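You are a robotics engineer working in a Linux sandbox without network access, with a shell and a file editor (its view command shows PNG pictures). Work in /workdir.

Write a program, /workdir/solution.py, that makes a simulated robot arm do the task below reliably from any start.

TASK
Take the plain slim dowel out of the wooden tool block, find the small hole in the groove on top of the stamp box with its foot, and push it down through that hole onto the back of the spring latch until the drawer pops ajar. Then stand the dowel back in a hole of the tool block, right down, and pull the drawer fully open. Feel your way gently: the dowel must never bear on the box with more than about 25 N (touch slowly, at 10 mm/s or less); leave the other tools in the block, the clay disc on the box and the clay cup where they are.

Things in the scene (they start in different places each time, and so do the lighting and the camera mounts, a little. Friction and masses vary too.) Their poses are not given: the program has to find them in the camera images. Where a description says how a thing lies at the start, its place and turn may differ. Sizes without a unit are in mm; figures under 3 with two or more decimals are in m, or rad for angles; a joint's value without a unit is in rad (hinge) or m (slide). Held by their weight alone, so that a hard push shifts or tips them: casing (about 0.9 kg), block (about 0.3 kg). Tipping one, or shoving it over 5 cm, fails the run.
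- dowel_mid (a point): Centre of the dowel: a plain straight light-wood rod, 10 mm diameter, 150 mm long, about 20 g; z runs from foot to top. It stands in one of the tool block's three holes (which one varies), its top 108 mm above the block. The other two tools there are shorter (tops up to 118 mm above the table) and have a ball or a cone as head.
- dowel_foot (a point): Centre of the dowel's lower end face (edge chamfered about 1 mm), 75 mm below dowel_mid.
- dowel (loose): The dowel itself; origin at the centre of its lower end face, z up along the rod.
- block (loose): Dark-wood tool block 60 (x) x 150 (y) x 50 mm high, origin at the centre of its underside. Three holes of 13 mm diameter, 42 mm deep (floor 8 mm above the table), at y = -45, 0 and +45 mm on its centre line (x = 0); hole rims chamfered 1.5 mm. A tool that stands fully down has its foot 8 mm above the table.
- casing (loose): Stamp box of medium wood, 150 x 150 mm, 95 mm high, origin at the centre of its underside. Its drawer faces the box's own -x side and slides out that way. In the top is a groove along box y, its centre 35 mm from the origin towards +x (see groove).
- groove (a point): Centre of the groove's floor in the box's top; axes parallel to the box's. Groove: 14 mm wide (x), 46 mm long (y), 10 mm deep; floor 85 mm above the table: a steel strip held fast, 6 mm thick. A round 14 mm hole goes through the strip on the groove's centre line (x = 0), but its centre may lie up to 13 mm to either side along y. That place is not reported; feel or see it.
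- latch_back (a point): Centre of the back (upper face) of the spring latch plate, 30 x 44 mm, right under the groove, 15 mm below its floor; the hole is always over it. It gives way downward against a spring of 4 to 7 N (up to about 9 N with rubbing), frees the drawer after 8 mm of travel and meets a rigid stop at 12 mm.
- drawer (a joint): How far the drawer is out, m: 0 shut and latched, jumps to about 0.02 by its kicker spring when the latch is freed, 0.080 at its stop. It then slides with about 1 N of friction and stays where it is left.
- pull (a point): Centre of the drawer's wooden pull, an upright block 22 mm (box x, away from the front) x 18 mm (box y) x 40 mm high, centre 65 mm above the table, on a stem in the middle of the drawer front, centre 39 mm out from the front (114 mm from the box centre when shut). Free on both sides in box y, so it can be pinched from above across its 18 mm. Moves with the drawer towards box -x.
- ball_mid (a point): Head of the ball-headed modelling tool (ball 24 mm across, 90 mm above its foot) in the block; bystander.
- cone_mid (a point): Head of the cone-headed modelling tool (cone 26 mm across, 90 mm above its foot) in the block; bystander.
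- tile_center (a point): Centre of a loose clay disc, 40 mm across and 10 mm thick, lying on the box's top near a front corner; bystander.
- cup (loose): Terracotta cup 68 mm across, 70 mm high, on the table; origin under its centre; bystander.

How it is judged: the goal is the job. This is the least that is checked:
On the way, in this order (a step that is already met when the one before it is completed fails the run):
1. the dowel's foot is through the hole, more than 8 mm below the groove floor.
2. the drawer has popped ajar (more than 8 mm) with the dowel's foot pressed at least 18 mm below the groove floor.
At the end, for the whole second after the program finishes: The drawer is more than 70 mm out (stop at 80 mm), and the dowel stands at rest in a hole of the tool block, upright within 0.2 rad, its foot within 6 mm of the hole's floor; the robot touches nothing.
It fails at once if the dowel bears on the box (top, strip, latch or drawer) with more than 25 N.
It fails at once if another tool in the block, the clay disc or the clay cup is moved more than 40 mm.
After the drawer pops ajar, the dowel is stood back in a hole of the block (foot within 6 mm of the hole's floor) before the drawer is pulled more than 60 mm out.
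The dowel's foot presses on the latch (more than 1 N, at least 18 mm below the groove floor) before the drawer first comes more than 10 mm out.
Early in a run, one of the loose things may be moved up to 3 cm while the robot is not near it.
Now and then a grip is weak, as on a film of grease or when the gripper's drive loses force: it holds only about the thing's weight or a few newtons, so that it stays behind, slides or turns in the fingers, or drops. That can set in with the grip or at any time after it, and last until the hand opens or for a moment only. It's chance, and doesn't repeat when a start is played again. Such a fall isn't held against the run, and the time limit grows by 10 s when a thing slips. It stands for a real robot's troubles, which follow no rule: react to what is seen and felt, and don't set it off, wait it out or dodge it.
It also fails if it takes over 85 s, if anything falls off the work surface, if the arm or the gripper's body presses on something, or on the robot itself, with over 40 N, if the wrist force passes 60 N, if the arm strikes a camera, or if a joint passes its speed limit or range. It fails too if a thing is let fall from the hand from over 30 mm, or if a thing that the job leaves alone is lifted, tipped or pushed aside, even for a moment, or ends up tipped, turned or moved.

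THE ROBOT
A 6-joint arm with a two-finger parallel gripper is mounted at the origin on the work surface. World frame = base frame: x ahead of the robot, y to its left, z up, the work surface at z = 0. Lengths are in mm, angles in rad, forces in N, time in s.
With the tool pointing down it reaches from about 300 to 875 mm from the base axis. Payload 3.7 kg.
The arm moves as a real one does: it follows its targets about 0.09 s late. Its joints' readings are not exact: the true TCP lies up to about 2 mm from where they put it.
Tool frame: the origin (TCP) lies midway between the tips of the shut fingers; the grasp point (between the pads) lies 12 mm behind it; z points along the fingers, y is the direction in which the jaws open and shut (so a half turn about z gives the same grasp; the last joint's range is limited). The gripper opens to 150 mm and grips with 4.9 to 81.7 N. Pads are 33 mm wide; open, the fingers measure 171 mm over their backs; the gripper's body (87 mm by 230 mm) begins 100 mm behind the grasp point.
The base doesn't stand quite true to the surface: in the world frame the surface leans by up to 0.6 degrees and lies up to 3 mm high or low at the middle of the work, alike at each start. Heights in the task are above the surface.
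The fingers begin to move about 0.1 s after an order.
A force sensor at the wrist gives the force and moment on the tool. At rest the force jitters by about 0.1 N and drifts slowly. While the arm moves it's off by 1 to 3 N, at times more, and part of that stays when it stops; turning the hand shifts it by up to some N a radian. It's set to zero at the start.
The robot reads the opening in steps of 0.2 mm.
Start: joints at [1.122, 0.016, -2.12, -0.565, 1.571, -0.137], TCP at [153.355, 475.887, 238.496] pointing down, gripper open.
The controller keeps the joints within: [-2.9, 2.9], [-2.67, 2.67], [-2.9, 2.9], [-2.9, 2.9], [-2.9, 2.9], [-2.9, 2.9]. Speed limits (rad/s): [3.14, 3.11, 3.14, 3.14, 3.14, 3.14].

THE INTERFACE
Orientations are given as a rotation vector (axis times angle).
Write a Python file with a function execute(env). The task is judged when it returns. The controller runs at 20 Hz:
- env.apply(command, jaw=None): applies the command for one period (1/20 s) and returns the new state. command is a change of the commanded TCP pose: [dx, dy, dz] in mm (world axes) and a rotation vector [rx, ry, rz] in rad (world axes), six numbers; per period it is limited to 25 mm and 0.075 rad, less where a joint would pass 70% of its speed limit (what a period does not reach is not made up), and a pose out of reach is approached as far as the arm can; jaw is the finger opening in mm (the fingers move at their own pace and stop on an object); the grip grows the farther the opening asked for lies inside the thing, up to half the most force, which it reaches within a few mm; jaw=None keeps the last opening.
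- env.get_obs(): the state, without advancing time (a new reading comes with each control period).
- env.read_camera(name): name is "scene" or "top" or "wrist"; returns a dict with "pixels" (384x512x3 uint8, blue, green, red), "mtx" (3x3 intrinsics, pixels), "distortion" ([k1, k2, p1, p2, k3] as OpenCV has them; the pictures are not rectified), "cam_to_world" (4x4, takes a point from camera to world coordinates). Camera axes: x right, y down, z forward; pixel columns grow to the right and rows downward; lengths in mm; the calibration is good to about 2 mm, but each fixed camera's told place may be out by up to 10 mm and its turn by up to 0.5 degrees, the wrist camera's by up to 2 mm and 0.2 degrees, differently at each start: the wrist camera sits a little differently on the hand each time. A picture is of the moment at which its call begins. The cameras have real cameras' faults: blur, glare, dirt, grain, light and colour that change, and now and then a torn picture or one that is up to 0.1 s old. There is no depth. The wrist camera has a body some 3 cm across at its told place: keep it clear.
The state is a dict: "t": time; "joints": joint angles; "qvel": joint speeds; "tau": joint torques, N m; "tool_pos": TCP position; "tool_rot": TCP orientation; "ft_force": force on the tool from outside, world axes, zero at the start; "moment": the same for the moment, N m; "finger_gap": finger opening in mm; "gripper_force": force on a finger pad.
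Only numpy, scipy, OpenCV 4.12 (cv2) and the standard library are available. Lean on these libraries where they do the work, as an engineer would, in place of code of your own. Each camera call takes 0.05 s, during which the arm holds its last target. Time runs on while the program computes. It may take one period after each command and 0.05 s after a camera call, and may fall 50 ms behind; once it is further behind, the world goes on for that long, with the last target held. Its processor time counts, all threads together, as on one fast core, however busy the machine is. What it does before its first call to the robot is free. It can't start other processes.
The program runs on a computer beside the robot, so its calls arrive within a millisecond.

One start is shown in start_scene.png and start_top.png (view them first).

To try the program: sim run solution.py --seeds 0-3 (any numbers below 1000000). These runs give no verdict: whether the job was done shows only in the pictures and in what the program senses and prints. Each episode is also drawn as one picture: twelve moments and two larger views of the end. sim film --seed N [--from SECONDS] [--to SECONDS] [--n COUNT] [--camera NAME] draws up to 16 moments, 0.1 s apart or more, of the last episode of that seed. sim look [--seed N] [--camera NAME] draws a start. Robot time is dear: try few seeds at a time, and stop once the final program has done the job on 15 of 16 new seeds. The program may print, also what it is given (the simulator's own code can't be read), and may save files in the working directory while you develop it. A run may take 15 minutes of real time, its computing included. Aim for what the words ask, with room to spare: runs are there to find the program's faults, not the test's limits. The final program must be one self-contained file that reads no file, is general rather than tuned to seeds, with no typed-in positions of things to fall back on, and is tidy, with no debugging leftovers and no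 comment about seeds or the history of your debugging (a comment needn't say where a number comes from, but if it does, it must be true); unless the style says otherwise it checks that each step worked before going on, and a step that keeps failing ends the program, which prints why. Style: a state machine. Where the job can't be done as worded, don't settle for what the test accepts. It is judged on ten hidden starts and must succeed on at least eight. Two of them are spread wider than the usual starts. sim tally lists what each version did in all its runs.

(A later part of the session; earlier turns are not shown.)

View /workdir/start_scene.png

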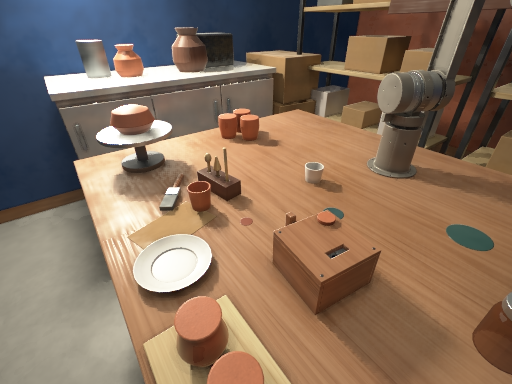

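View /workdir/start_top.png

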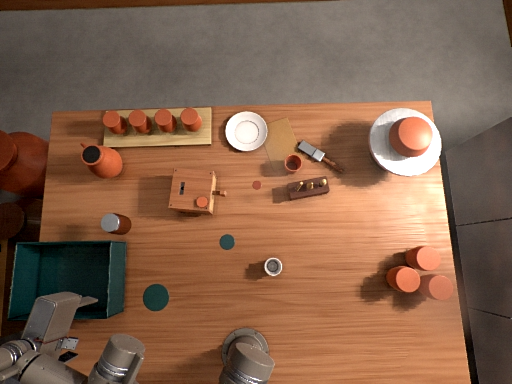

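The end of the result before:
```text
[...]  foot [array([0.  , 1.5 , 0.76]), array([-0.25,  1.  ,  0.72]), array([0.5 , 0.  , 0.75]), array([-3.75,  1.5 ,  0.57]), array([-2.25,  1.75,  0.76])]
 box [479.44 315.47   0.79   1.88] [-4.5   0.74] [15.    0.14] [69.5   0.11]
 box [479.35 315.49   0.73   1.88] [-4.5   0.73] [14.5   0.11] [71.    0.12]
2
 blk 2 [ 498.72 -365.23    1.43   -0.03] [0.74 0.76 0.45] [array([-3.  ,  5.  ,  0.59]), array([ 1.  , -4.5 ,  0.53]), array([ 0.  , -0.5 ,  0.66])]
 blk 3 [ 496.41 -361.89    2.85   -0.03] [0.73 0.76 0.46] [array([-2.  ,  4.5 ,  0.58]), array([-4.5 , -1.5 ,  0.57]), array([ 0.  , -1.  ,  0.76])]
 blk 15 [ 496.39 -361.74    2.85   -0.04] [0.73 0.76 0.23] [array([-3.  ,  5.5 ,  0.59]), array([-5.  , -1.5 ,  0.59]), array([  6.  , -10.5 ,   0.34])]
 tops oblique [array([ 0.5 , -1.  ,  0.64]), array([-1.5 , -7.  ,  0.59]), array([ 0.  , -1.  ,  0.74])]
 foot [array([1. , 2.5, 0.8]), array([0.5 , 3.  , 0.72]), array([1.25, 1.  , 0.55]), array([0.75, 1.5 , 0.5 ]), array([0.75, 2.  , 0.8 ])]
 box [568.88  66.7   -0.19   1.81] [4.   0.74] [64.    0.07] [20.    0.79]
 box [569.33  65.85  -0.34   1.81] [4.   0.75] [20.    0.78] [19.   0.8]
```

```bash
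cd /workdir; cat > solution.py <<'E'
"""Free a latched drawer with a dowel, stand the dowel back in its block and pull the drawer open.

Everything is measured with the wrist camera, by laying the things' known outlines on its pictures;
contacts are made slowly, under the wrist force sensor. Lengths are in mm, angles in rad.
A pose is (x, y, z, yaw) of a thing's origin in the world.
"""
import cv2
import numpy as np
from scipy import ndimage
from scipy.spatial.transform import Rotation as Rot

DT = 0.05

# The things, in their own frames.
BOX_TOP, GROOVE_FLOOR, LATCH, LATCH_STOP = 95.0, 85.0, 70.0, 58.0
GROOVE_X, SCREW, PULL_X, DRAWER_STOP = 35.0, 66.0, -114.0, 80.0
BLOCK_TOP, HOLE_FLOOR, HOLES_Y = 50.0, 8.0, (-45.0, 0.0, 45.0)
DOWEL = 150.0

# Heights of the fingertips above the table.
SURVEY_Z, LOOK_Z, CARRY_Z, GRASP_Z, PULL_Z = 430.0, 200.0, 255.0, 80.0, 67.0

SURVEY_RADIUS, SURVEY_BEARINGS = 585.0, (0.4, -0.4, 0.0, 0.9, -0.9)
TOUCH_SPEED = 8.0
TOUCH_FORCE, STOP_FORCE = 2.5, 12.0
FIRM_GRIP = 25.0
ROW_LIMIT = 312  # the gripper's body fills the wrist picture below this row


# ---------------------------------------------------------------- geometry

def rot2(a):
    return np.array([[np.cos(a), -np.sin(a)], [np.sin(a), np.cos(a)]])


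def nearest(angle, to):
    """The angle, give or take half turns, that is nearest to `to`."""
    return to + (angle - to + np.pi / 2) % np.pi - np.pi / 2


def bearing(point):
    return np.arctan2(point[1], point[0])


def pointing_down(yaw):
    return Rot.from_euler("xz", [np.pi, yaw])


def place(pose, x, y, z):
    """World points of (x, y, z) given in the frame of a pose."""
    c, s = np.cos(pose[3]), np.sin(pose[3])
    return np.stack(np.broadcast_arrays(pose[0] + c * x - s * y, pose[1] + s * x + c * y, pose[2] + z), -1)


def level(pose, z):
    return lambda xy: place(pose, xy[..., 0], xy[..., 1], z)


def span(half, step):
    n = int(round(half / step))
    return np.arange(-n, n + 1) * step


def grid(xs, ys):
    return np.stack(np.meshgrid(xs, ys, indexing="ij"), -1).reshape(-1, 2)


def outline(hx, hy, step):
    """Edge points round a rectangle with their outward normals, as rows of (x, y, nx, ny)."""
    rows = []
    for s in (-1, 1):
        rows += [(s * hx, y, s, 0) for y in span(hy - step, step)]
        rows += [(x, s * hy, 0, s) for x in span(hx - step, step)]
    return np.array(rows, float)


def arc(radius, angles):
    normals = np.c_[np.cos(angles), np.sin(angles)]
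    return np.c_[radius * normals, normals]


def sides_of(edges):
    return [(n, (edges[:, 2:] == n).all(1)) for n in np.unique(edges[:, 2:], axis=0)]


# ---------------------------------------------------------------- vision

class View:
    """Wrist pictures taken at rest, as logarithmic colour channels that can be sampled at world points."""

    def __init__(self, shots, obs, correction=(0, 0, 0)):
        self.mtx, self.distortion, to_world = (np.asarray(shots[-1][k], float)
                                               for k in ("mtx", "distortion", "cam_to_world"))
        self.tcp, self.hand = np.array(obs["tool_pos"]), Rot.from_rotvec(obs["tool_rot"]).as_matrix()
        self.eye, self.axes = to_world[:3, 3] + self.hand @ correction, to_world[:3, :3]
        self.log = np.log(np.mean([s["pixels"] for s in shots], axis=0, dtype=np.float32) + 4)
        b, g, r = cv2.split(self.log)
        self.light, self.red = g, r - g
        self.tone = 1.3 * r + 0.7 * g - b  # bright and orange: wood against steel
        self.yellow = 1.4 * g - 0.3 * r - b  # light wood against dark wood, in sun or shade
        self.clear = np.zeros_like(g)  # 1 where the gripper is not in the way
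        self.clear[2:ROW_LIMIT, 2:-2] = 1
        for side in (-1, 1):
            finger = np.array([(x, side * (obs["finger_gap"] / 2 + y), z) for x in (-20, 20)
                               for y, z in ((-3, 3), (14, 3), (-3, -100), (32, -100))])
            cv2.fillConvexPoly(self.clear, cv2.convexHull(self.project(self.in_hand(finger)).astype(np.int32)), 0)

    def in_hand(self, points):
        return points @ self.hand.T + self.tcp

    def project(self, points):
        """Pixels of world points; the lens model is held to the field in which it is valid."""
        q = (points - self.eye) @ self.axes
        x, y = q[..., 0] / q[..., 2], q[..., 1] / q[..., 2]
        k1, k2, p1, p2, k3 = self.distortion
        r = np.minimum(x * x + y * y, 1.6)
        f = 1 + r * (k1 + r * (k2 + r * k3))
        u = x * f + 2 * p1 * x * y + p2 * (r + 2 * x * x)
        v = y * f + 2 * p2 * x * y + p1 * (r + 2 * y * y)
        return np.stack([self.mtx[0, 0] * u + self.mtx[0, 2], self.mtx[1, 1] * v + self.mtx[1, 2]], -1)

    def sample(self, points, img):
        uv = self.project(points).astype(np.float32)
        values = cv2.remap(img, uv.reshape(-1, uv.shape[-2], 2), None, cv2.INTER_LINEAR,
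                           borderMode=cv2.BORDER_REPLICATE)
        return values.reshape(points.shape[:-1])

    def plan(self, pose, xs, ys, z, img):
        """The picture redrawn to scale on a level plane."""
        return self.sample(place(pose, xs[:, None], ys[None, :], z), img)

    def fall(self, to_world, centres, edges, img, reach):
        """Fall of img from inside to outside each edge point (columns), for each place of the outline (rows)."""
        at = centres[:, None] + edges[:, :2]
        inner, outer = (self.sample(to_world(at + s * reach * edges[:, 2:]), img) for s in (-1, 1))
        return inner - outer


class Scan:
    """A level patch of a view over which a flat model is slid and turned."""

    def __init__(self, view, centre, half, radius, res):
        self.view, self.res, self.margin = view, res, int(radius / res) + 2
        self.pose = (centre[0], centre[1], 0, 0)
        self.axis = span(half + self.margin * res, res)

    def plan(self, z, img):
        return self.view.plan(self.pose, self.axis, self.axis, z, img)

    def gradient(self, z, img):
        plan = self.plan(z, cv2.GaussianBlur(img, (0, 0), 0.9))
        return np.array(np.gradient(plan, self.res)) * self.plan(z, self.view.clear)

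    def mean(self, plan, points, yaw):
        """For every place of the model, the mean of the plan under its points."""
        cells = np.round(points[:, :2] @ rot2(yaw).T / self.res).astype(int) + self.margin
        n = len(self.axis) - 2 * self.margin
        return sum(plan[i:i + n, j:j + n] for i, j in cells) / len(cells)

    def rim(self, strength, edges, yaw):
        """Support for a rectangle; strength(normal) is a plan of the edges that face that way."""
        sides = [self.mean(cv2.blur(strength(np.float32(rot2(yaw) @ n)), (2, 2), anchor=(0, 0)), edges[mine], yaw)
                 for n, mine in sides_of(edges)]
        return 0.7 * np.mean(sides, 0) + 0.3 * np.min(sides, 0)

    def best(self, score, turns, least):
        """The poses, best first, at which score(yaw) peaks above `least`."""
        yaws = np.arange(turns) * np.pi / turns
        maps = np.array([score(yaw) for yaw in yaws])
        top = maps.max(0)
        peaks = np.argwhere((top == ndimage.maximum_filter(top, int(80 / self.res))) & (top > least))
        return [np.r_[self.pose[:2] + self.axis[np.add((i, j), self.margin)], 0, yaws[maps[:, i, j].argmax()]]
                for i, j in sorted(peaks.tolist(), key=lambda p: -top[p[0], p[1]])]


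def saturate(x):
    return x / (1 + abs(x))


def along(gradient, normal):
    return normal[0] * gradient[0] + normal[1] * gradient[1]


def dark_rim(yellow, light):
    """0..1 for an edge of the block, from the outward gradients of yellowness and brightness."""
    return saturate(np.maximum(yellow / 0.02 + np.maximum(light, -0.5 * light) / 0.08, 0))


def light_rim(view, to_world, centres, edges, reach):
    """Per place, how well `edges` outlines a piece of light wood in front of something less yellow."""
    yellow, light = (view.fall(to_world, centres, edges, img, reach) for img in (view.yellow, view.light))
    return saturate(yellow / 0.06 + np.maximum(light, -0.3 * light) / 0.3).mean(1)


def dark_wood(view):
    """0..1 per pixel: darker and less yellow than the table around it, but as red."""
    def against_table(img):
        small = cv2.resize(img[:ROW_LIMIT], None, fx=1 / 8, fy=1 / 8, interpolation=cv2.INTER_AREA)
        small = np.pad(ndimage.median_filter(small, 21), ((0, (len(img) - ROW_LIMIT) // 8), (0, 0)), "edge")
        return img - cv2.resize(small, img.shape[::-1])

    b, g, r = cv2.split(cv2.GaussianBlur(view.log, (0, 0), 1.0))
    light, yellow, red = against_table(g), against_table(g - b), against_table(r - g)
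    return (np.clip(-light / 0.25, 0, 1) * np.clip(0.2 - (yellow - 0.5 * red) / 0.08, 0, 1)
            * np.clip(2 - abs(red) / 0.1, 0, 1) * view.clear)


def guess_grooves(view, centre, half):
    """Rough poses of what may be the box's groove."""
    scan = Scan(view, centre, half, 25, 2.0)
    gradient = scan.gradient(BOX_TOP, view.tone)
    gradient /= np.sqrt((gradient ** 2).sum(0) + 0.04 ** 2)
    edges = outline(7, 23, 4)
    return scan.best(lambda yaw: scan.rim(lambda n: along(gradient, n), edges, yaw), 18, 0.6)


def guess_blocks(view, centre, half):
    """Rough poses of what may be the block: a dark rectangle with light things along its middle."""
    scan = Scan(view, centre, half, 82, 3.0)
    yellow, light = scan.gradient(BLOCK_TOP, view.yellow), scan.gradient(BLOCK_TOP, view.light)
    wood = scan.plan(BLOCK_TOP, dark_wood(view))
    heads = cv2.morphologyEx(cv2.GaussianBlur(scan.plan(96, view.yellow), (0, 0), 1.2),
                             cv2.MORPH_TOPHAT, np.ones((13, 13)))
    heads = np.minimum(cv2.dilate(heads, np.ones((3, 3))) / 0.15, 1)
    edges, inside, holes = outline(30, 75, 7.5), outline(23, 69, 11.5), grid([0], HOLES_Y)

    def score(yaw):
        rim = scan.rim(lambda n: dark_rim(along(yellow, n), along(light, n)), edges, yaw)
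        return rim + scan.mean(wood, inside, yaw) * (0.2 + 0.3 * scan.mean(heads, holes, yaw))

    return scan.best(score, 36, 0.35)


def fit_block(view, guess):
    """The block's pose from the rim of its top face, or None if a side has no edge under it."""
    edges, offsets = outline(30, 75, 7.5), span(14, 0.5)
    x, y, nx, ny = edges.T[:, :, None, None]
    beside = span(3.75, 1.25)[:, None]
    points = place(guess, x + nx * offsets - ny * beside, y + ny * offsets + nx * beside, BLOCK_TOP)
    strength = dark_rim(*(2 * ndimage.gaussian_filter1d(view.sample(points, img).mean(1), 1.4, order=1, mode="nearest")
                          for img in (view.yellow, view.light)))
    strength = ndimage.zoom(strength * view.sample(points, view.clear).min(1), (1, 5))
    x, y, nx, ny = edges.T
    outward = np.stack([nx, ny, x * ny - y * nx, x * nx + y * ny])  # per unit of x, y, yaw and scale
    weight = sum(mine / np.sqrt(mine.sum()) for _, mine in sides_of(edges))

    def support(change):
        at = np.clip((change @ outward - offsets[0]) / np.ptp(offsets), 0, 1) * (strength.shape[1] - 1)
        return strength[np.arange(len(edges)), np.round(at).astype(int)]

    change = np.zeros(4)
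    for steps in ((span(5, 1), span(6, 1), span(0.075, 0.015), [0]),
                  (span(1, 0.25), span(1, 0.25), span(0.012, 0.004), span(0.016, 0.002))):
        tries = change + np.stack(np.meshgrid(*steps), -1).reshape(-1, 4)
        change = tries[np.argmax(support(tries) @ weight - 1e3 * tries[:, 3] ** 2)]
    sides = [support(change)[mine].mean() for _, mine in sides_of(edges)]
    if np.mean(sides) < 0.4 or min(sides) < 0.15:
        return None
    centre = view.eye + (place(guess, change[0], change[1], BLOCK_TOP) - view.eye) / (1 + change[3])
    return np.r_[centre - [0, 0, BLOCK_TOP], guess[3] + change[2]]


def fit_box(view, groove):
    """The box's pose from the screws in its corners (three will do), or None."""
    res = 0.8
    axis = span(128, res)
    plan = cv2.GaussianBlur(view.plan(groove, axis, axis, BOX_TOP, view.tone), (0, 0), 1.0)
    spots = cv2.morphologyEx(plan, cv2.MORPH_BLACKHAT, cv2.getStructuringElement(cv2.MORPH_ELLIPSE, (13, 13)))
    spots = cv2.GaussianBlur(spots, (0, 0), 1.5) * view.plan(groove, axis, axis, BOX_TOP, view.clear)
    near = cv2.dilate(np.minimum(spots, 0.25), np.ones((7, 7)))
    model = grid([-SCREW, SCREW], [-SCREW, SCREW])
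    tries = [np.round(((model - [GROOVE_X, 0]) @ rot2(flip + yaw).T + shift - axis[0]) / res).astype(int)
             for flip in (0, np.pi) for yaw in span(0.14, 0.02) for shift in grid(span(2, 2), span(3, 3))]
    seen, strength = [], []
    for i, j in max(tries, key=lambda cells: near[cells[:, 0], cells[:, 1]].sum()):
        patch = spots[i - 8:i + 9, j - 8:j + 9]
        middle = ndimage.center_of_mass(np.maximum(patch - 0.6 * patch.max(), 0) + 1e-9)
        seen.append(axis[0] + res * (np.array(middle) + [i - 8, j - 8]))
        strength.append(patch.max())
    seen, model, strength = np.array(seen) @ [1, 1j], model @ [1, 1j], np.array(strength)
    fits = []
    for use in [np.ones(4, bool), *~np.eye(4, dtype=bool)]:
        turn, centre = np.linalg.lstsq(np.vander(model[use], 2), seen[use], rcond=None)[0]
        error = abs(turn * model + centre - seen)[use].max() + (0 if use.all() else 0.45)
        if error < 1.2 and strength[use].min() > 0.08 and abs(abs(turn) - 1) < 0.035:
            fits.append((error, turn, centre))
    if not fits:
        return None
    _, turn, centre = min(fits, key=lambda fit: fit[0])
    centre = view.eye + (place(groove, centre.real, centre.imag, BOX_TOP) - view.eye) / abs(turn)
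    return np.r_[centre - [0, 0, BOX_TOP], groove[3] + np.angle(turn)]


def tool_scores(view, block):
    """Per hole of the block, how well the dowel's top face (first row) and a tool's head (second) fit over it."""
    angles = np.arange(24) * np.pi / 12
    pale = view.light - 2 * view.red
    tops = [saturate(view.fall(level(block, HOLE_FLOOR + DOWEL), grid(span(11, 0.5), y + span(11, 0.5)),
                               arc(5, angles), pale, 1.2) / 0.2).mean(1).max() for y in HOLES_Y]
    heads = [light_rim(view, level(block, 96), grid(span(7, 1), y + span(7, 1)), arc(12.3, angles), 2.0).max()
             for y in HOLES_Y]
    return np.array([tops, heads])


def standing_dowel(scores):
    """The y of the hole in which the dowel stands, or None."""
    tops, heads = scores
    slim, next_best = np.argsort(heads - tops)[:2]
    lead = (tops - heads)[slim] - (tops - heads)[next_best]
    return HOLES_Y[slim] if tops[slim] > 0.45 and lead > 0.12 else None


def find_hole(view, box):
    """The y of the hole in the groove."""
    centres = grid([GROOVE_X], span(14, 0.25))
    ends = arc(7, np.r_[span(1, 0.2) + np.pi / 2, span(1, 0.2) - np.pi / 2])
    score = saturate(-view.fall(level(box, GROOVE_FLOOR), centres, ends, view.light, 1.5) / 0.3).mean(1)
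    return centres[np.argmax(score), 1]


def find_foot(view, length, centres):
    """Where the held dowel's foot appears in the plane `length` beyond the fingertips (tool x, y), or None."""
    ahead = (view.hand.T @ (view.eye - view.tcp))[:2]
    ahead /= np.linalg.norm(ahead)
    side = np.array([ahead[1], -ahead[0]])
    edges = np.vstack([arc(4.9, bearing(ahead) + span(1.5, 0.25))]
                      + [np.r_[s * 5 * side - back * ahead, s * side] for s in (-1, 1) for back in (2, 4)])
    score = light_rim(view, lambda xy: view.in_hand(np.insert(xy, 2, length, axis=-1)), centres, edges, 1.2)
    print("  foot", centres[np.argmax(score)], score.max())  #DBG
    return centres[np.argmax(score)] if score.max() > 0.35 else None


def find_drawer(view, box):
    """How far the drawer is out, by the top of its pale front seen from over the box; 0 if that is hidden."""
    out, ys = np.arange(8, 90, 0.5), np.r_[-60:-12:6, 18:61:6]
    edges = np.array([(-75, y, -1, 0) for y in ys] + [(-65, y, 1, 0) for y in ys[::2]]
                     + [(x, s * 65, 0, s) for s in (-1, 1) for x in (-72, -70, -68)], float)
    score = saturate(view.fall(level(box, 89), grid(-out, [0]), edges, 0.3 * view.light - view.red, 1.5) / 0.06).mean(1)
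    print("  drawer", out[np.argmax(score)], score.max())  #DBG
    return out[np.argmax(score)] if score.max() > 0.35 else 0.0


# ---------------------------------------------------------------- the arm

class GiveUp(Exception):
    """The job cannot go on; the message says why."""


class Dropped(Exception):
    """The dowel has left the fingers."""


class Arm:
    """Smooth moves, guarded moves and pictures. `goal` and `turn` are the pose last ordered."""

    def __init__(self, env):
        self.env, self.obs = env, env.get_obs()
        self.holding = False
        self.take_bearings()
        camera = np.asarray(env.read_camera("wrist")["cam_to_world"])[:3, 3]
        self.mount = self.turn.inv().apply(camera - self.pos)  # the camera's told place on the hand
        self.correction = np.zeros(3)  # and what must be added to that
        self.zero = self.force

    pos = property(lambda self: np.array(self.obs["tool_pos"], float))
    force = property(lambda self: np.array(self.obs["ft_force"], float))
    load = property(lambda self: self.force - self.zero)
    eye = property(lambda self: self.mount + self.correction)
    yaw = property(lambda self: bearing(self.turn.apply([1, 0, 0])))

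    def take_bearings(self):
        """At rest and touching nothing: count further moves from the measured pose."""
        self.goal, self.turn = self.pos, Rot.from_rotvec(self.obs["tool_rot"])

    def step(self, shift=(0, 0, 0), spin=(0, 0, 0), jaw=None):
        self.obs = self.env.apply(np.r_[shift, spin].astype(float), jaw)
        self.goal, self.turn = self.goal + shift, Rot.from_rotvec(spin) * self.turn
        if self.holding and self.obs["finger_gap"] < 5:
            self.holding = False
            raise Dropped

    def wait(self, seconds, jaw=None):
        for _ in range(round(seconds / DT)):
            self.step(jaw=jaw)

    def move(self, to, turn=None, speed=450.0, jaw=None, settle=0.2):
        """Move along a straight line, starting and stopping softly; more softly with the dowel in hand."""
        shift = np.asarray(to, float) - self.goal
        spin = np.zeros(3) if turn is None else (turn * self.turn.inv()).as_rotvec()
        length, acceleration = np.linalg.norm(shift), 800 if self.holding else 1500
        seconds = max(1.5 * length / speed, 1.5 * np.linalg.norm(spin) / 1.4, np.sqrt(6 * length / acceleration), DT)
        s = np.linspace(0, 1, int(np.ceil(seconds / DT)) + 1)
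        for share in np.diff(s * s * (3 - 2 * s)):
            self.step(shift * share, spin * share, jaw)
        self.wait(settle)

    def move_to_height(self, z, **how):
        self.move(np.r_[self.goal[:2], z], **how)

    def tare(self):
        readings = []
        for _ in range(4):
            self.step()
            readings.append(self.force)
        self.zero = np.mean(readings, 0)

    def slide(self, direction, distance, speed, until=lambda: False):
        """Go steadily along a direction, giving way a little to side loads. True if `until` stopped it."""
        direction, given = np.asarray(direction, float), np.zeros(3)
        steps = int(np.ceil(max(distance, 0) / (speed * DT)))
        for _ in range(steps):
            side = self.load - direction * (self.load @ direction)
            size = np.linalg.norm(side) + 1e-9
            give = np.clip(given + side / size * np.clip(0.05 * (size - 1.0), 0, 0.2), -3, 3) - given
            given += give
            self.step(direction * distance / steps + give)
            if until():
                return True
        return False

    def feel_down(self, z, force=TOUCH_FORCE, speed=TOUCH_SPEED):
        """Lower the fingertips to z. True if something pushed back with `force` first."""
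        return self.slide((0, 0, -1), self.goal[2] - z, speed, lambda: self.load[2] > force)

    def halt(self):
        """Take back what the orders have run ahead of the arm."""
        self.step((0, 0, max(self.pos[2] - self.goal[2], 0)))

    def set_jaw(self, opening):
        """Order an opening and wait until the fingers have stopped."""
        self.wait(0.2, opening)
        for _ in range(30):
            gap = self.obs["finger_gap"]
            self.step()
            if abs(self.obs["finger_gap"] - gap) < 0.5:
                break

    def regrip(self):
        """Let go just long enough to take a fresh grip."""
        self.wait(0.15, self.obs["finger_gap"] + 6)
        self.set_jaw(0)

    def look(self):
        self.take_bearings()
        return View([self.env.read_camera("wrist") for _ in range(2)], self.obs, self.correction)

    def look_down_on(self, point, z, yaw, jaw=None):
        """A view with the camera straight above a point, where errors in height do not matter."""
        turn = pointing_down(nearest(yaw, bearing(point)))
        self.move(np.r_[point[:2] - turn.apply(self.eye)[:2], z], turn, jaw=jaw, settle=0.3)
        return self.look()


class Grip:
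    """Where the dowel's foot is in the hand: `length` beyond the fingertips and at (x, y) across them.

    The camera gives only the line of sight to the foot. If that moves, the dowel may have slid or
    turned, so its length is known only to lie between `shortest` and `length` until a touch tells.
    """

    def __init__(self, eye, length):
        self.eye, self.length, self.shortest, self.x, self.y = eye, length, length, 0.0, 0.0

    def offset(self, turn):
        return turn.apply([self.x, self.y, self.length])

    def seen_at(self, x):
        """Take in a sighting. True if the dowel has plainly moved in the fingers."""
        moved = abs(x - self.x) > 3
        if moved:
            slid = (self.length - self.eye[2]) * (self.eye[0] - self.x) / (self.eye[0] - x) + self.eye[2]
            self.shortest = min(self.shortest, max(slid, 40))
        self.x = x
        if moved and slid > self.length:
            self.along_sight(min(slid, DOWEL))
        return moved

    def along_sight(self, length):
        self.x = self.eye[0] + (self.x - self.eye[0]) * (length - self.eye[2]) / (self.length - self.eye[2])
        self.length = length

    def may_be(self, length):
        return self.shortest - 4.5 < length < self.length + 4.5

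    def touched(self, length):
        self.along_sight(length)
        self.shortest = length


# ---------------------------------------------------------------- the job

class Job:
    """The state machine. Each state is a method that checks its own result and returns the next state."""

    MAX_VISITS = 4

    def __init__(self, env):
        self.arm = Arm(env)
        self.box = self.block = self.grip = None
        self.hole_y = self.socket_y = None  # the hole in the groove, and the dowel's hole in the block
        self.drawer = 0.0

    def run(self):
        state, visits = self.find_box, {}
        while state:
            name = state.__name__
            visits[name] = visits.get(name, 0) + 1
            if visits[name] > self.MAX_VISITS:
                raise GiveUp(f"the step '{name}' was needed more than {self.MAX_VISITS} times")
            self.say(name)
            try:
                state = state()
            except Dropped:
                self.say("the dowel has left the fingers")
                state = self.find_lost_dowel

    def say(self, text):
        print(f"{self.arm.obs['t']:5.1f} s  {text}")

    # Looking

    def survey(self, guess, bearings):
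        """Yield the guesses from views that together cover the arm's reach."""
        for angle in bearings:
            direction = rot2(angle)[:, 0]
            self.arm.move(np.r_[SURVEY_RADIUS * direction, SURVEY_Z], pointing_down(angle), settle=0.3)
            yield from guess(self.arm.look(), (SURVEY_RADIUS - 20) * direction, 310)[:2]

    def view_box(self, over, yaw, z):
        """Measure the box from above a point on it, the hand along the groove. Returns the view, or None."""
        for _ in range(3):
            view = self.arm.look_down_on(over, z, yaw)
            fits = (fit_box(view, groove) for groove in guess_grooves(view, over, 90)[:2])
            box = next((fit for fit in fits if fit is not None), None)
            if box is not None:
                self.box = box
                print("  box", box)  #DBG
                return view
            over, z = over + [-12, 12, 0], z + 15
        return None

    def view_known_box(self, x, z):
        view = self.view_box(place(self.box, x, 0, 0), self.box[3] + np.pi / 2, z)
        if view is None:
            raise GiveUp("the box is no longer to be seen")
        return view

    def view_block(self, guess, across, z):
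        """Measure the block from straight above, the jaws across or along it. Returns (view, pose), or None."""
        for _ in range(3):
            view = self.arm.look_down_on(guess, z, guess[3] + across * np.pi / 2)
            found = guess_blocks(view, guess, 75)
            if not found:
                return None
            found[0][3] = nearest(found[0][3], guess[3])
            block = fit_block(view, found[0])
            print("  block", found[0], block)  #DBG
            if block is not None and np.linalg.norm((block - guess)[:2]) < 15 and abs(block[3] - guess[3]) < 0.2:
                return view, block
            guess = found[0] + [4, 4, 0, 0]
        return None

    def view_known_block(self, z):
        seen = self.view_block(self.block, True, z)
        if seen is None:
            raise GiveUp("the block is no longer to be seen")
        view, self.block = seen
        return view

    def sight_foot(self, backdrop=None, sideways=False):
        """Look at the held dowel's foot, first lining it up with a dark backdrop. True if it has moved in the hand."""
        arm, grip = self.arm, self.grip
        if backdrop is not None:
            eye = arm.turn.apply(arm.eye)
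            sight = grip.offset(arm.turn) - eye
            spot = backdrop - sight * (backdrop[2] - CARRY_Z - eye[2]) / sight[2] - eye
            arm.move(spot, settle=0.3)
        ys = span(2, 0.25) if sideways else [grip.y]
        foot = find_foot(arm.look(), grip.length, grid(grip.x + np.arange(-12, 24, 0.25), ys))
        if foot is None:
            return False
        grip.y = foot[1]
        return grip.seen_at(foot[0])

    def hover(self, point):
        """Bring the foot to a point."""
        self.arm.move(point - self.grip.offset(self.arm.turn), speed=200, settle=0.3)
        self.arm.take_bearings()

    def aim(self, point):
        """Bring the foot to a point over a hole, checking it there against the hole's dark."""
        for _ in range(2):
            self.hover(point)
            if not self.sight_foot():
                break

    # States

    def find_box(self):
        for groove in self.survey(guess_grooves, SURVEY_BEARINGS):
            if self.view_box(groove[:3], groove[3] + np.pi / 2, LOOK_Z + 30):
                return self.find_block
        raise GiveUp("no stamp box is to be seen")

    def find_block(self):
        """Two views a quarter turn apart tell the dowel from the other tools, and where the camera really sits."""
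        arm = self.arm
        away = -0.4 * np.sign(self.box[1])
        for guess in self.survey(guess_blocks, sorted(SURVEY_BEARINGS, key=lambda b: abs(b - away))):
            for _ in range(2):
                first = self.view_block(guess, False, LOOK_Z)
                second = first and self.view_block(first[1], True, LOOK_Z)
                if not second:
                    break
                (view1, block1), (view2, guess) = first, second
                error = np.linalg.solve((view1.hand - view2.hand)[:2, :2], (block1 - guess)[:2])
                self.socket_y = standing_dowel((tool_scores(*first) + tool_scores(*second)) / 2)
                print("  cam", error, self.socket_y, (tool_scores(*first) + tool_scores(*second)).ravel() / 2)  #DBG
                if self.socket_y is not None and np.linalg.norm(error) < 6:
                    arm.correction[:2] -= error
                    self.block = guess - np.r_[view2.hand[:2, :2] @ error, (guess[2] - block1[2]) / 2, 0]
                    return self.grasp_dowel
        raise GiveUp("no block with the dowel in it is to be seen")

    def grasp_dowel(self):
        """Take the dowel at its middle, the fingers on either side of the row of tools."""
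        arm = self.arm
        turn = pointing_down(nearest(self.block[3] + np.pi / 2, arm.yaw))
        arm.move(place(self.block, 0, self.socket_y, 185), turn, jaw=34, settle=0)
        arm.set_jaw(34)
        arm.take_bearings()
        arm.move(place(self.block, 0, self.socket_y, GRASP_Z), speed=150)
        arm.set_jaw(0)
        arm.wait(0.1)
        if not 7 < arm.obs["finger_gap"] < 12 or arm.obs["gripper_force"] < FIRM_GRIP:
            self.say("no firm grip")
            return self.let_go
        arm.holding = True
        self.grip = Grip(arm.eye, arm.pos[2] - self.block[2] - HOLE_FLOOR)
        return self.lift_dowel

    def lift_dowel(self):
        arm = self.arm
        arm.tare()
        if arm.slide((0, 0, 1), 25, 50, lambda: arm.obs["gripper_force"] < FIRM_GRIP):
            self.say("the grip has gone weak")
            arm.feel_down(self.block[2] + GRASP_Z, speed=30)
            return self.let_go
        arm.slide((0, 0, 1), 25, 70)
        arm.move_to_height(CARRY_Z - 20, settle=0)
        moved = self.sight_foot(place(self.block, 0, self.socket_y, BLOCK_TOP), sideways=True)
        if moved or arm.obs["gripper_force"] < FIRM_GRIP:
            self.say("the dowel slips in the fingers")
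            return self.stand_dowel
        return self.find_hole

    def find_hole(self):
        view = self.view_known_box(GROOVE_X, CARRY_Z)
        self.hole_y = find_hole(view, self.box)
        print("  hole", self.hole_y)  #DBG
        self.arm.turn_to = None
        self.sight_foot(place(self.box, GROOVE_X, 0, GROOVE_FLOOR))
        return self.press_latch

    def press_latch(self):
        """Try the foot where the hole was seen, then round that place, until something gives way."""
        self.aim(place(self.box, GROOVE_X, self.hole_y, BOX_TOP + 7))
        for dx, dy in ((0, 0), (0, 3), (0, -3), (2, 0), (-2, 0), (0, 6), (0, -6)):
            self.hover(place(self.box, GROOVE_X + dx, self.hole_y + dy, BOX_TOP + 6))
            self.arm.tare()
            outcome = self.push()
            self.say(outcome)
            if outcome != "missed the hole":
                break
            self.arm.move_to_height(self.box[2] + BOX_TOP + 6 + self.grip.length, speed=60, settle=0)
        return self.withdraw if outcome != "missed the hole" else self.check_drawer

    def push(self):
        """Lower the foot until it is stopped. The latch gives 12 mm before that; the box gives nothing."""
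        arm, grip, table = self.arm, self.grip, self.box[2]
        lowest = table + BOX_TOP + 5
        for _ in range(3):
            if arm.feel_down(max(table + LATCH - 5 + grip.shortest, lowest)):
                first = arm.pos[2]
                stopped = arm.feel_down(max(first - 16, lowest), STOP_FORCE, 0.8 * TOUCH_SPEED)
                travel, peak = first - arm.pos[2], arm.load  #DBG
                print("  contact", first - table - grip.length, travel, peak)  #DBG
                arm.halt()
                if stopped and first - arm.pos[2] > 7:
                    grip.length = grip.shortest = arm.pos[2] - table - LATCH_STOP
                    return "pressed the latch"
                if stopped:
                    lengths = [first - table - z for z in (GROOVE_FLOOR, BOX_TOP)]
                    grip.touched(next((n for n in lengths if grip.may_be(n)), grip.length))
                    return "missed the hole"
                arm.slide((0, 0, 1), 12, 15, lambda: arm.load[2] < 1.5)
                arm.wait(0.15)
            self.say("the dowel slides in the fingers")
            arm.regrip()
            grip.length = arm.pos[2] - table - LATCH
            grip.shortest = grip.length - (LATCH - LATCH_STOP) - 3
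            if arm.pos[2] < lowest + 13:
                break
        return "could not press the latch"

    def withdraw(self):
        """Draw the foot out of the box. If the dowel stays behind, go back down and grip it afresh."""
        arm, grip, table = self.arm, self.grip, self.box[2]
        for _ in range(3):
            length, x = grip.length, grip.x
            arm.slide((0, 0, 1), table + BOX_TOP + 7 + length - arm.goal[2], 40)
            arm.wait(0.3)
            if not self.sight_foot() and arm.obs["gripper_force"] > FIRM_GRIP:
                return self.check_drawer
            self.say("the dowel slips in the fingers")
            if not arm.feel_down(table + LATCH + length):
                arm.wait(0.15)
                arm.regrip()
            arm.halt()
            grip.length = grip.shortest = arm.pos[2] - table - LATCH
            grip.x = x
        raise GiveUp("the dowel will not come out of the box")

    def check_drawer(self):
        self.arm.move_to_height(CARRY_Z - 20, settle=0)
        self.drawer = find_drawer(self.view_known_box(10, CARRY_Z), self.box)
        self.say(f"the drawer is {self.drawer:.0f} mm out")
        return self.carry_back if self.drawer or self.grip.length < 55 else self.find_hole

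    def carry_back(self):
        self.view_known_block(CARRY_Z)
        self.sight_foot(place(self.block, 0, self.socket_y, BLOCK_TOP))
        return self.stand_dowel

    def stand_dowel(self):
        """Lower the dowel to its hole's floor, feeling round the rim if the foot lands on that."""
        arm, grip, table = self.arm, self.grip, self.block[2]
        lowest = table + BLOCK_TOP + 4
        over = place(self.block, 0, self.socket_y, 122)
        self.hover(np.r_[over[:2], max(over[2], arm.goal[2] - grip.length - 30)])
        self.aim(place(self.block, 0, self.socket_y, BLOCK_TOP + 12))
        for dx, dy in ((0, 0), (0, 3.5), (0, -3.5), (3.5, 0), (-3.5, 0)):
            self.hover(place(self.block, dx, self.socket_y + dy, BLOCK_TOP + 6))
            arm.tare()
            if not arm.feel_down(table + BLOCK_TOP - 6 + grip.shortest, 4.0, 10):
                break
            arm.halt()
            self.say("the foot is on the rim")
            grip.touched(arm.pos[2] - table - BLOCK_TOP)
            arm.move_to_height(arm.pos[2] + 6, settle=0)
        else:
            raise GiveUp("the dowel finds no way into the block")
        felt = (arm.feel_down(max(table + HOLE_FLOOR + 7 + grip.length, lowest), 5.0, 30)
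                or arm.feel_down(max(table + HOLE_FLOOR - 5 + grip.shortest, lowest), 3.0))
        arm.halt()
        print("  floor", felt, arm.pos[2] - table - grip.length, arm.load)  #DBG
        return self.let_go

    def let_go(self):
        self.arm.holding = False
        self.arm.set_jaw(34)
        self.arm.move_to_height(LOOK_Z, speed=250, settle=0)
        return self.check_dowel

    def check_dowel(self):
        scores = tool_scores(self.view_known_block(LOOK_Z), self.block)
        print("  tools", scores.ravel())  #DBG
        socket = standing_dowel(scores)
        if socket is None:
            return self.pick_up_dowel
        self.socket_y = socket
        return self.pull_drawer if self.drawer else self.grasp_dowel

    def find_lost_dowel(self):
        self.arm.move_to_height(max(self.arm.goal[2], LOOK_Z), jaw=34)
        return self.check_dowel

    def pick_up_dowel(self):
        raise GiveUp("the dowel is lost")

    def pull_drawer(self):
        """Pinch the pull, draw it most of the way, and creep on to the stop."""
        arm = self.arm
        out = -np.r_[rot2(self.box[3])[:, 0], 0]
        pull = place(self.box, PULL_X - self.drawer, 0, PULL_Z)
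        arm.move(np.r_[pull[:2], LOOK_Z - 10], pointing_down(nearest(self.box[3], arm.yaw)), jaw=40)
        arm.take_bearings()
        arm.move(pull, speed=200)
        arm.tare()
        arm.set_jaw(0)
        print("  pull", arm.obs["finger_gap"], arm.obs["gripper_force"], arm.load)  #DBG
        if 14 < arm.obs["finger_gap"] < 22:
            start = arm.pos
            if not arm.slide(out, DRAWER_STOP - 6 - self.drawer, 45, lambda: arm.load @ out < -7):
                arm.slide(out, 2, TOUCH_SPEED)
                drag = arm.load @ out
                arm.slide(out, 7, TOUCH_SPEED, lambda: arm.load @ out < drag - 1.5)
            print("  pulled", (arm.pos - start) @ out + self.drawer, arm.load @ out, arm.load)  #DBG
            arm.step(out * ((arm.pos - arm.goal) @ out))
        arm.set_jaw(40)
        arm.move_to_height(LOOK_Z, settle=0)
        return self.check_open

    def check_open(self):
        self.drawer = find_drawer(self.view_known_box(-10, LOOK_Z + 30), self.box)
        self.say(f"the drawer is {self.drawer:.0f} mm out")
        return None if self.drawer > DRAWER_STOP - 4 else self.pull_drawer


def execute(env):
    job = Job(env)
    try:
        job.run()
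        job.say("done")
    except GiveUp as reason:
        job.say(f"giving up: {reason}")
E
sed -i '/turn_to = None/d' solution.py
cat > go.sh <<'E'
cat solution.py ${2:-/dev/null} rec.py > dev.py; sim run dev.py --seeds $1 | grep -v drawn
E
bash go.sh 1-4
```

```text
seed 1: ran (53.23 s, 0.17 s of it while the program computed)
  peaks (forces smoothed over 0.04 s; joint_speed as a share of its limit): {'wrist_N': 12.43, 'joint_speed': 0.52}
  printed:
      0.0 s  find_box
      box [479.55 315.5    0.23   1.88]
      3.5 s  find_block
      block [ 427.4  -178.02    0.      0.  ] [ 430.64 -176.51    2.13    0.04]
      block [ 427.64 -176.51    0.      0.  ] [ 430.14 -174.51    0.      0.04]
      cam [-0.81  1.17] -45.0 [0.81 0.53 0.53 0.51 0.83 0.82]
      9.6 s  grasp_dowel
     12.5 s  lift_dowel
      foot [ 0.25 -0.5 ] 0.7301514
     15.4 s  find_hole
      box [480.02 316.82   0.26   1.88]
      hole -4.5
      foot [-1.  -0.5] 0.5264862
     19.3 s  press_latch
      foot [ 0.5 -0.5] 0.76838744
      contact 73.47318888253419 12.295798302121312 [-1.91 -0.97 12.53]
     26.9 s  pressed the latch
     26.9 s  withdraw
      foot [-0.5 -0.5] 0.71564245
     28.3 s  check_drawer
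      box [479.9  317.18  -0.2    1.88]
      drawer 21.5 0.6703593
     30.3 s  the drawer is 22 mm out
     30.3 s  carry_back
      block [ 431.34 -178.27    0.      0.  ] [ 432.08 -175.52    0.82    0.04]
      foot [-0.75 -0.5 ] 0.730362
     34.2 s  stand_dowel
      foot [-0.5 -0.5] 0.73230344
      floor True 4.915283863406273 [-2.09  2.42  8.47]
     40.9 s  let_go
     42.1 s  check_dowel
      block [ 432.08 -178.52    0.      0.09] [ 432.34 -175.74    0.      0.06]
      tools [0.79 0.51 0.55 0.48 0.82 0.82]
     43.1 s  pull_drawer
      pull 17.888 40.84826052188873 [-0.94 -1.14  0.1 ]
      pulled 82.08558193037169 -2.645495027924912 [-0.98  2.46 -1.24]
     49.8 s  check_open
      box [480.87 313.71   0.44   1.88]
      drawer 78.0 0.71147984
     51.8 s  the drawer is 78 mm out
     51.8 s  done
    saved data/run_006_650.pkl
seed 2: ran (52.13 s, 0.17 s of it while the program computed)
  peaks (forces smoothed over 0.04 s; joint_speed as a share of its limit): {'wrist_N': 12.12, 'joint_speed': 0.49}
  printed:
      0.0 s  find_box
      box [621.6  249.79   0.12   1.27]
      3.4 s  find_block
      block [ 628.4  -229.02    0.      2.97] [ 628.11 -227.71    2.13    2.96]
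      block [ 625.11 -224.71    0.      2.97] [ 626.49 -222.69    1.43    2.95]
      cam [-1.07  3.55] 0.0 [0.47 0.85 0.66 0.79 0.34 0.75]
      9.3 s  grasp_dowel
     12.1 s  lift_dowel
      foot [ 1. -1.] 0.81181866
     15.0 s  find_hole
      box [623.92 252.45  -0.54   1.27]
      hole 2.5
      foot [-0.25 -1.  ] 0.35769665
     18.8 s  press_latch
      foot [ 0.75 -1.  ] 0.7556122
      contact 74.51117317424912 12.2846345692723 [-2.34 -1.56 12.16]
     26.3 s  pressed the latch
     26.3 s  withdraw
      foot [-0.25 -1.  ] 0.7421974
     27.7 s  check_drawer
      box [624.19 252.7   -0.69   1.27]
      drawer 22.5 0.76012737
     29.7 s  the drawer is 22 mm out
     29.7 s  carry_back
      block [ 629.78 -227.4     0.      2.97] [ 629.72 -224.85    1.64    2.95]
      foot [-0.25 -1.  ] 0.81274116
     33.2 s  stand_dowel
      foot [-1.25 -1.  ] 0.76985085
      floor True 3.578932717006282 [-1.45  0.96  4.17]
     40.1 s  let_go
     41.3 s  check_dowel
      block [ 629.72 -227.85    0.      2.97] [ 629.58 -225.79    1.43    2.95]
      tools [0.54 0.85 0.66 0.79 0.36 0.72]
     42.2 s  pull_drawer
      pull 17.888 40.84964632987976 [-0.87 -0.94 -0.04]
      pulled 81.87096594421752 -2.07942401029237 [0.6  1.99 0.91]
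     48.7 s  check_open
      box [623.06 250.74  -0.47   1.28]
      drawer 79.0 0.75780785
     50.7 s  the drawer is 79 mm out
     50.7 s  done
    saved data/run_005_889.pkl
seed 3: ran (51.31 s, 0.16 s of it while the program computed)
  peaks (forces smoothed over 0.04 s; joint_speed as a share of its limit): {'wrist_N': 14.04, 'joint_speed': 0.51}
  printed:
      0.0 s  find_box
      box [426.25 210.6    0.74   1.62]
      3.5 s  find_block
      block [ 418.4  -235.02    0.      0.17] [ 420.34 -233.16    2.84    0.17]
      block [ 417.34 -233.16    0.      0.17] [ 417.6  -231.62    3.54    0.18]
      cam [0.22 2.21] 45.0 [0.61 0.71 0.69 0.79 0.82 0.52]
      9.5 s  grasp_dowel
     12.4 s  lift_dowel
      foot [ 1.25 -0.5 ] 0.84338087
     15.3 s  find_hole
      box [426.18 212.85   0.7    1.62]
      hole -10.5
      foot [ 0.5 -0.5] 0.63000804
     18.8 s  press_latch
      foot [ 1.25 -0.5 ] 0.81533986
      contact 74.6300199121814 12.347018727080467 [-1.39 -1.1  13.4 ]
     26.2 s  pressed the latch
     26.2 s  withdraw
      foot [ 0.  -0.5] 0.8039079
     27.6 s  check_drawer
      box [426.22 212.98   0.51   1.62]
      drawer 22.0 0.7807595
     29.6 s  the drawer is 22 mm out
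     29.6 s  carry_back
      block [ 419.74 -234.02    0.      0.17] [ 419.85 -231.71    2.46    0.17]
      foot [ 0.25 -0.5 ] 0.84349334
     32.8 s  stand_dowel
      foot [ 0.  -0.5] 0.81592107
      floor True 4.358153517896795 [-0.85  0.95  6.34]
     39.5 s  let_go
     40.7 s  check_dowel
      block [ 416.85 -231.71    0.      0.17] [ 419.84 -231.44    2.84    0.17]
      tools [0.61 0.71 0.72 0.8  0.82 0.53]
     41.4 s  pull_drawer
      pull 17.888 40.850130915641785 [-0.07 -0.58 -0.49]
      pulled 81.80113010318104 -2.221909553092979 [0.43 2.25 2.78]
     47.9 s  check_open
      box [426.31 210.25   0.97   1.62]
      drawer 78.5 0.8032661
     49.9 s  the drawer is 78 mm out
     49.9 s  done
    saved data/run_003_136.pkl
seed 4: ran (51.52 s, 0.17 s of it while the program computed)
  peaks (forces smoothed over 0.04 s; joint_speed as a share of its limit): {'wrist_N': 12.32, 'joint_speed': 0.53}
  printed:
      0.0 s  find_box
      box [542.58 162.95  -1.8    1.27]
      3.4 s  find_block
      block [ 445.4  -283.02    0.      0.26] [ 446.58 -281.67    0.71    0.28]
      block [ 443.58 -281.67    0.      0.26] [ 442.66 -281.14    0.      0.29]
      cam [1.04 2.63] 0.0 [0.68 0.86 0.63 0.77 0.35 0.82]
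      9.1 s  grasp_dowel
     12.0 s  lift_dowel
      foot [ 1.25 -1.  ] 0.823698
     14.9 s  find_hole
      box [542.46 165.82  -2.06   1.27]
      hole 2.75
      foot [ 0. -1.] 0.5494872
     18.6 s  press_latch
      foot [ 1.25 -1.  ] 0.78378356
      contact 74.68101959801555 12.250504374974753 [-1.96 -0.63 12.02]
     26.0 s  pressed the latch
     26.0 s  withdraw
      foot [ 0. -1.] 0.7546584
     27.4 s  check_drawer
      box [542.67 165.97  -2.09   1.27]
      drawer 22.0 0.765579
     29.4 s  the drawer is 22 mm out
     29.4 s  carry_back
      block [ 444.89 -279.4     0.      0.26] [ 444.96 -279.64    0.      0.3 ]
      foot [ 0. -1.] 0.81610894
     32.9 s  stand_dowel
      foot [ 0.25 -1.  ] 0.81581116
      floor True 3.8303535745334756 [-1.07  0.96  6.71]
     39.7 s  let_go
     40.9 s  check_dowel
      block [ 444.96 -279.64    0.      0.26] [ 445.62 -279.21    1.43    0.28]
      tools [0.68 0.86 0.66 0.78 0.37 0.81]
     41.8 s  pull_drawer
      pull 17.888 40.84888279438019 [ 0.5  -0.08 -0.76]
      pulled 79.67481235562589 -3.031708973363812 [ 1.51  2.71 -1.04]
     48.1 s  check_open
      box [542.36 165.48  -1.62   1.27]
      drawer 78.5 0.77208936
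     50.1 s  the drawer is 78 mm out
     50.1 s  done
    saved data/run_004_893.pkl
4 run
```

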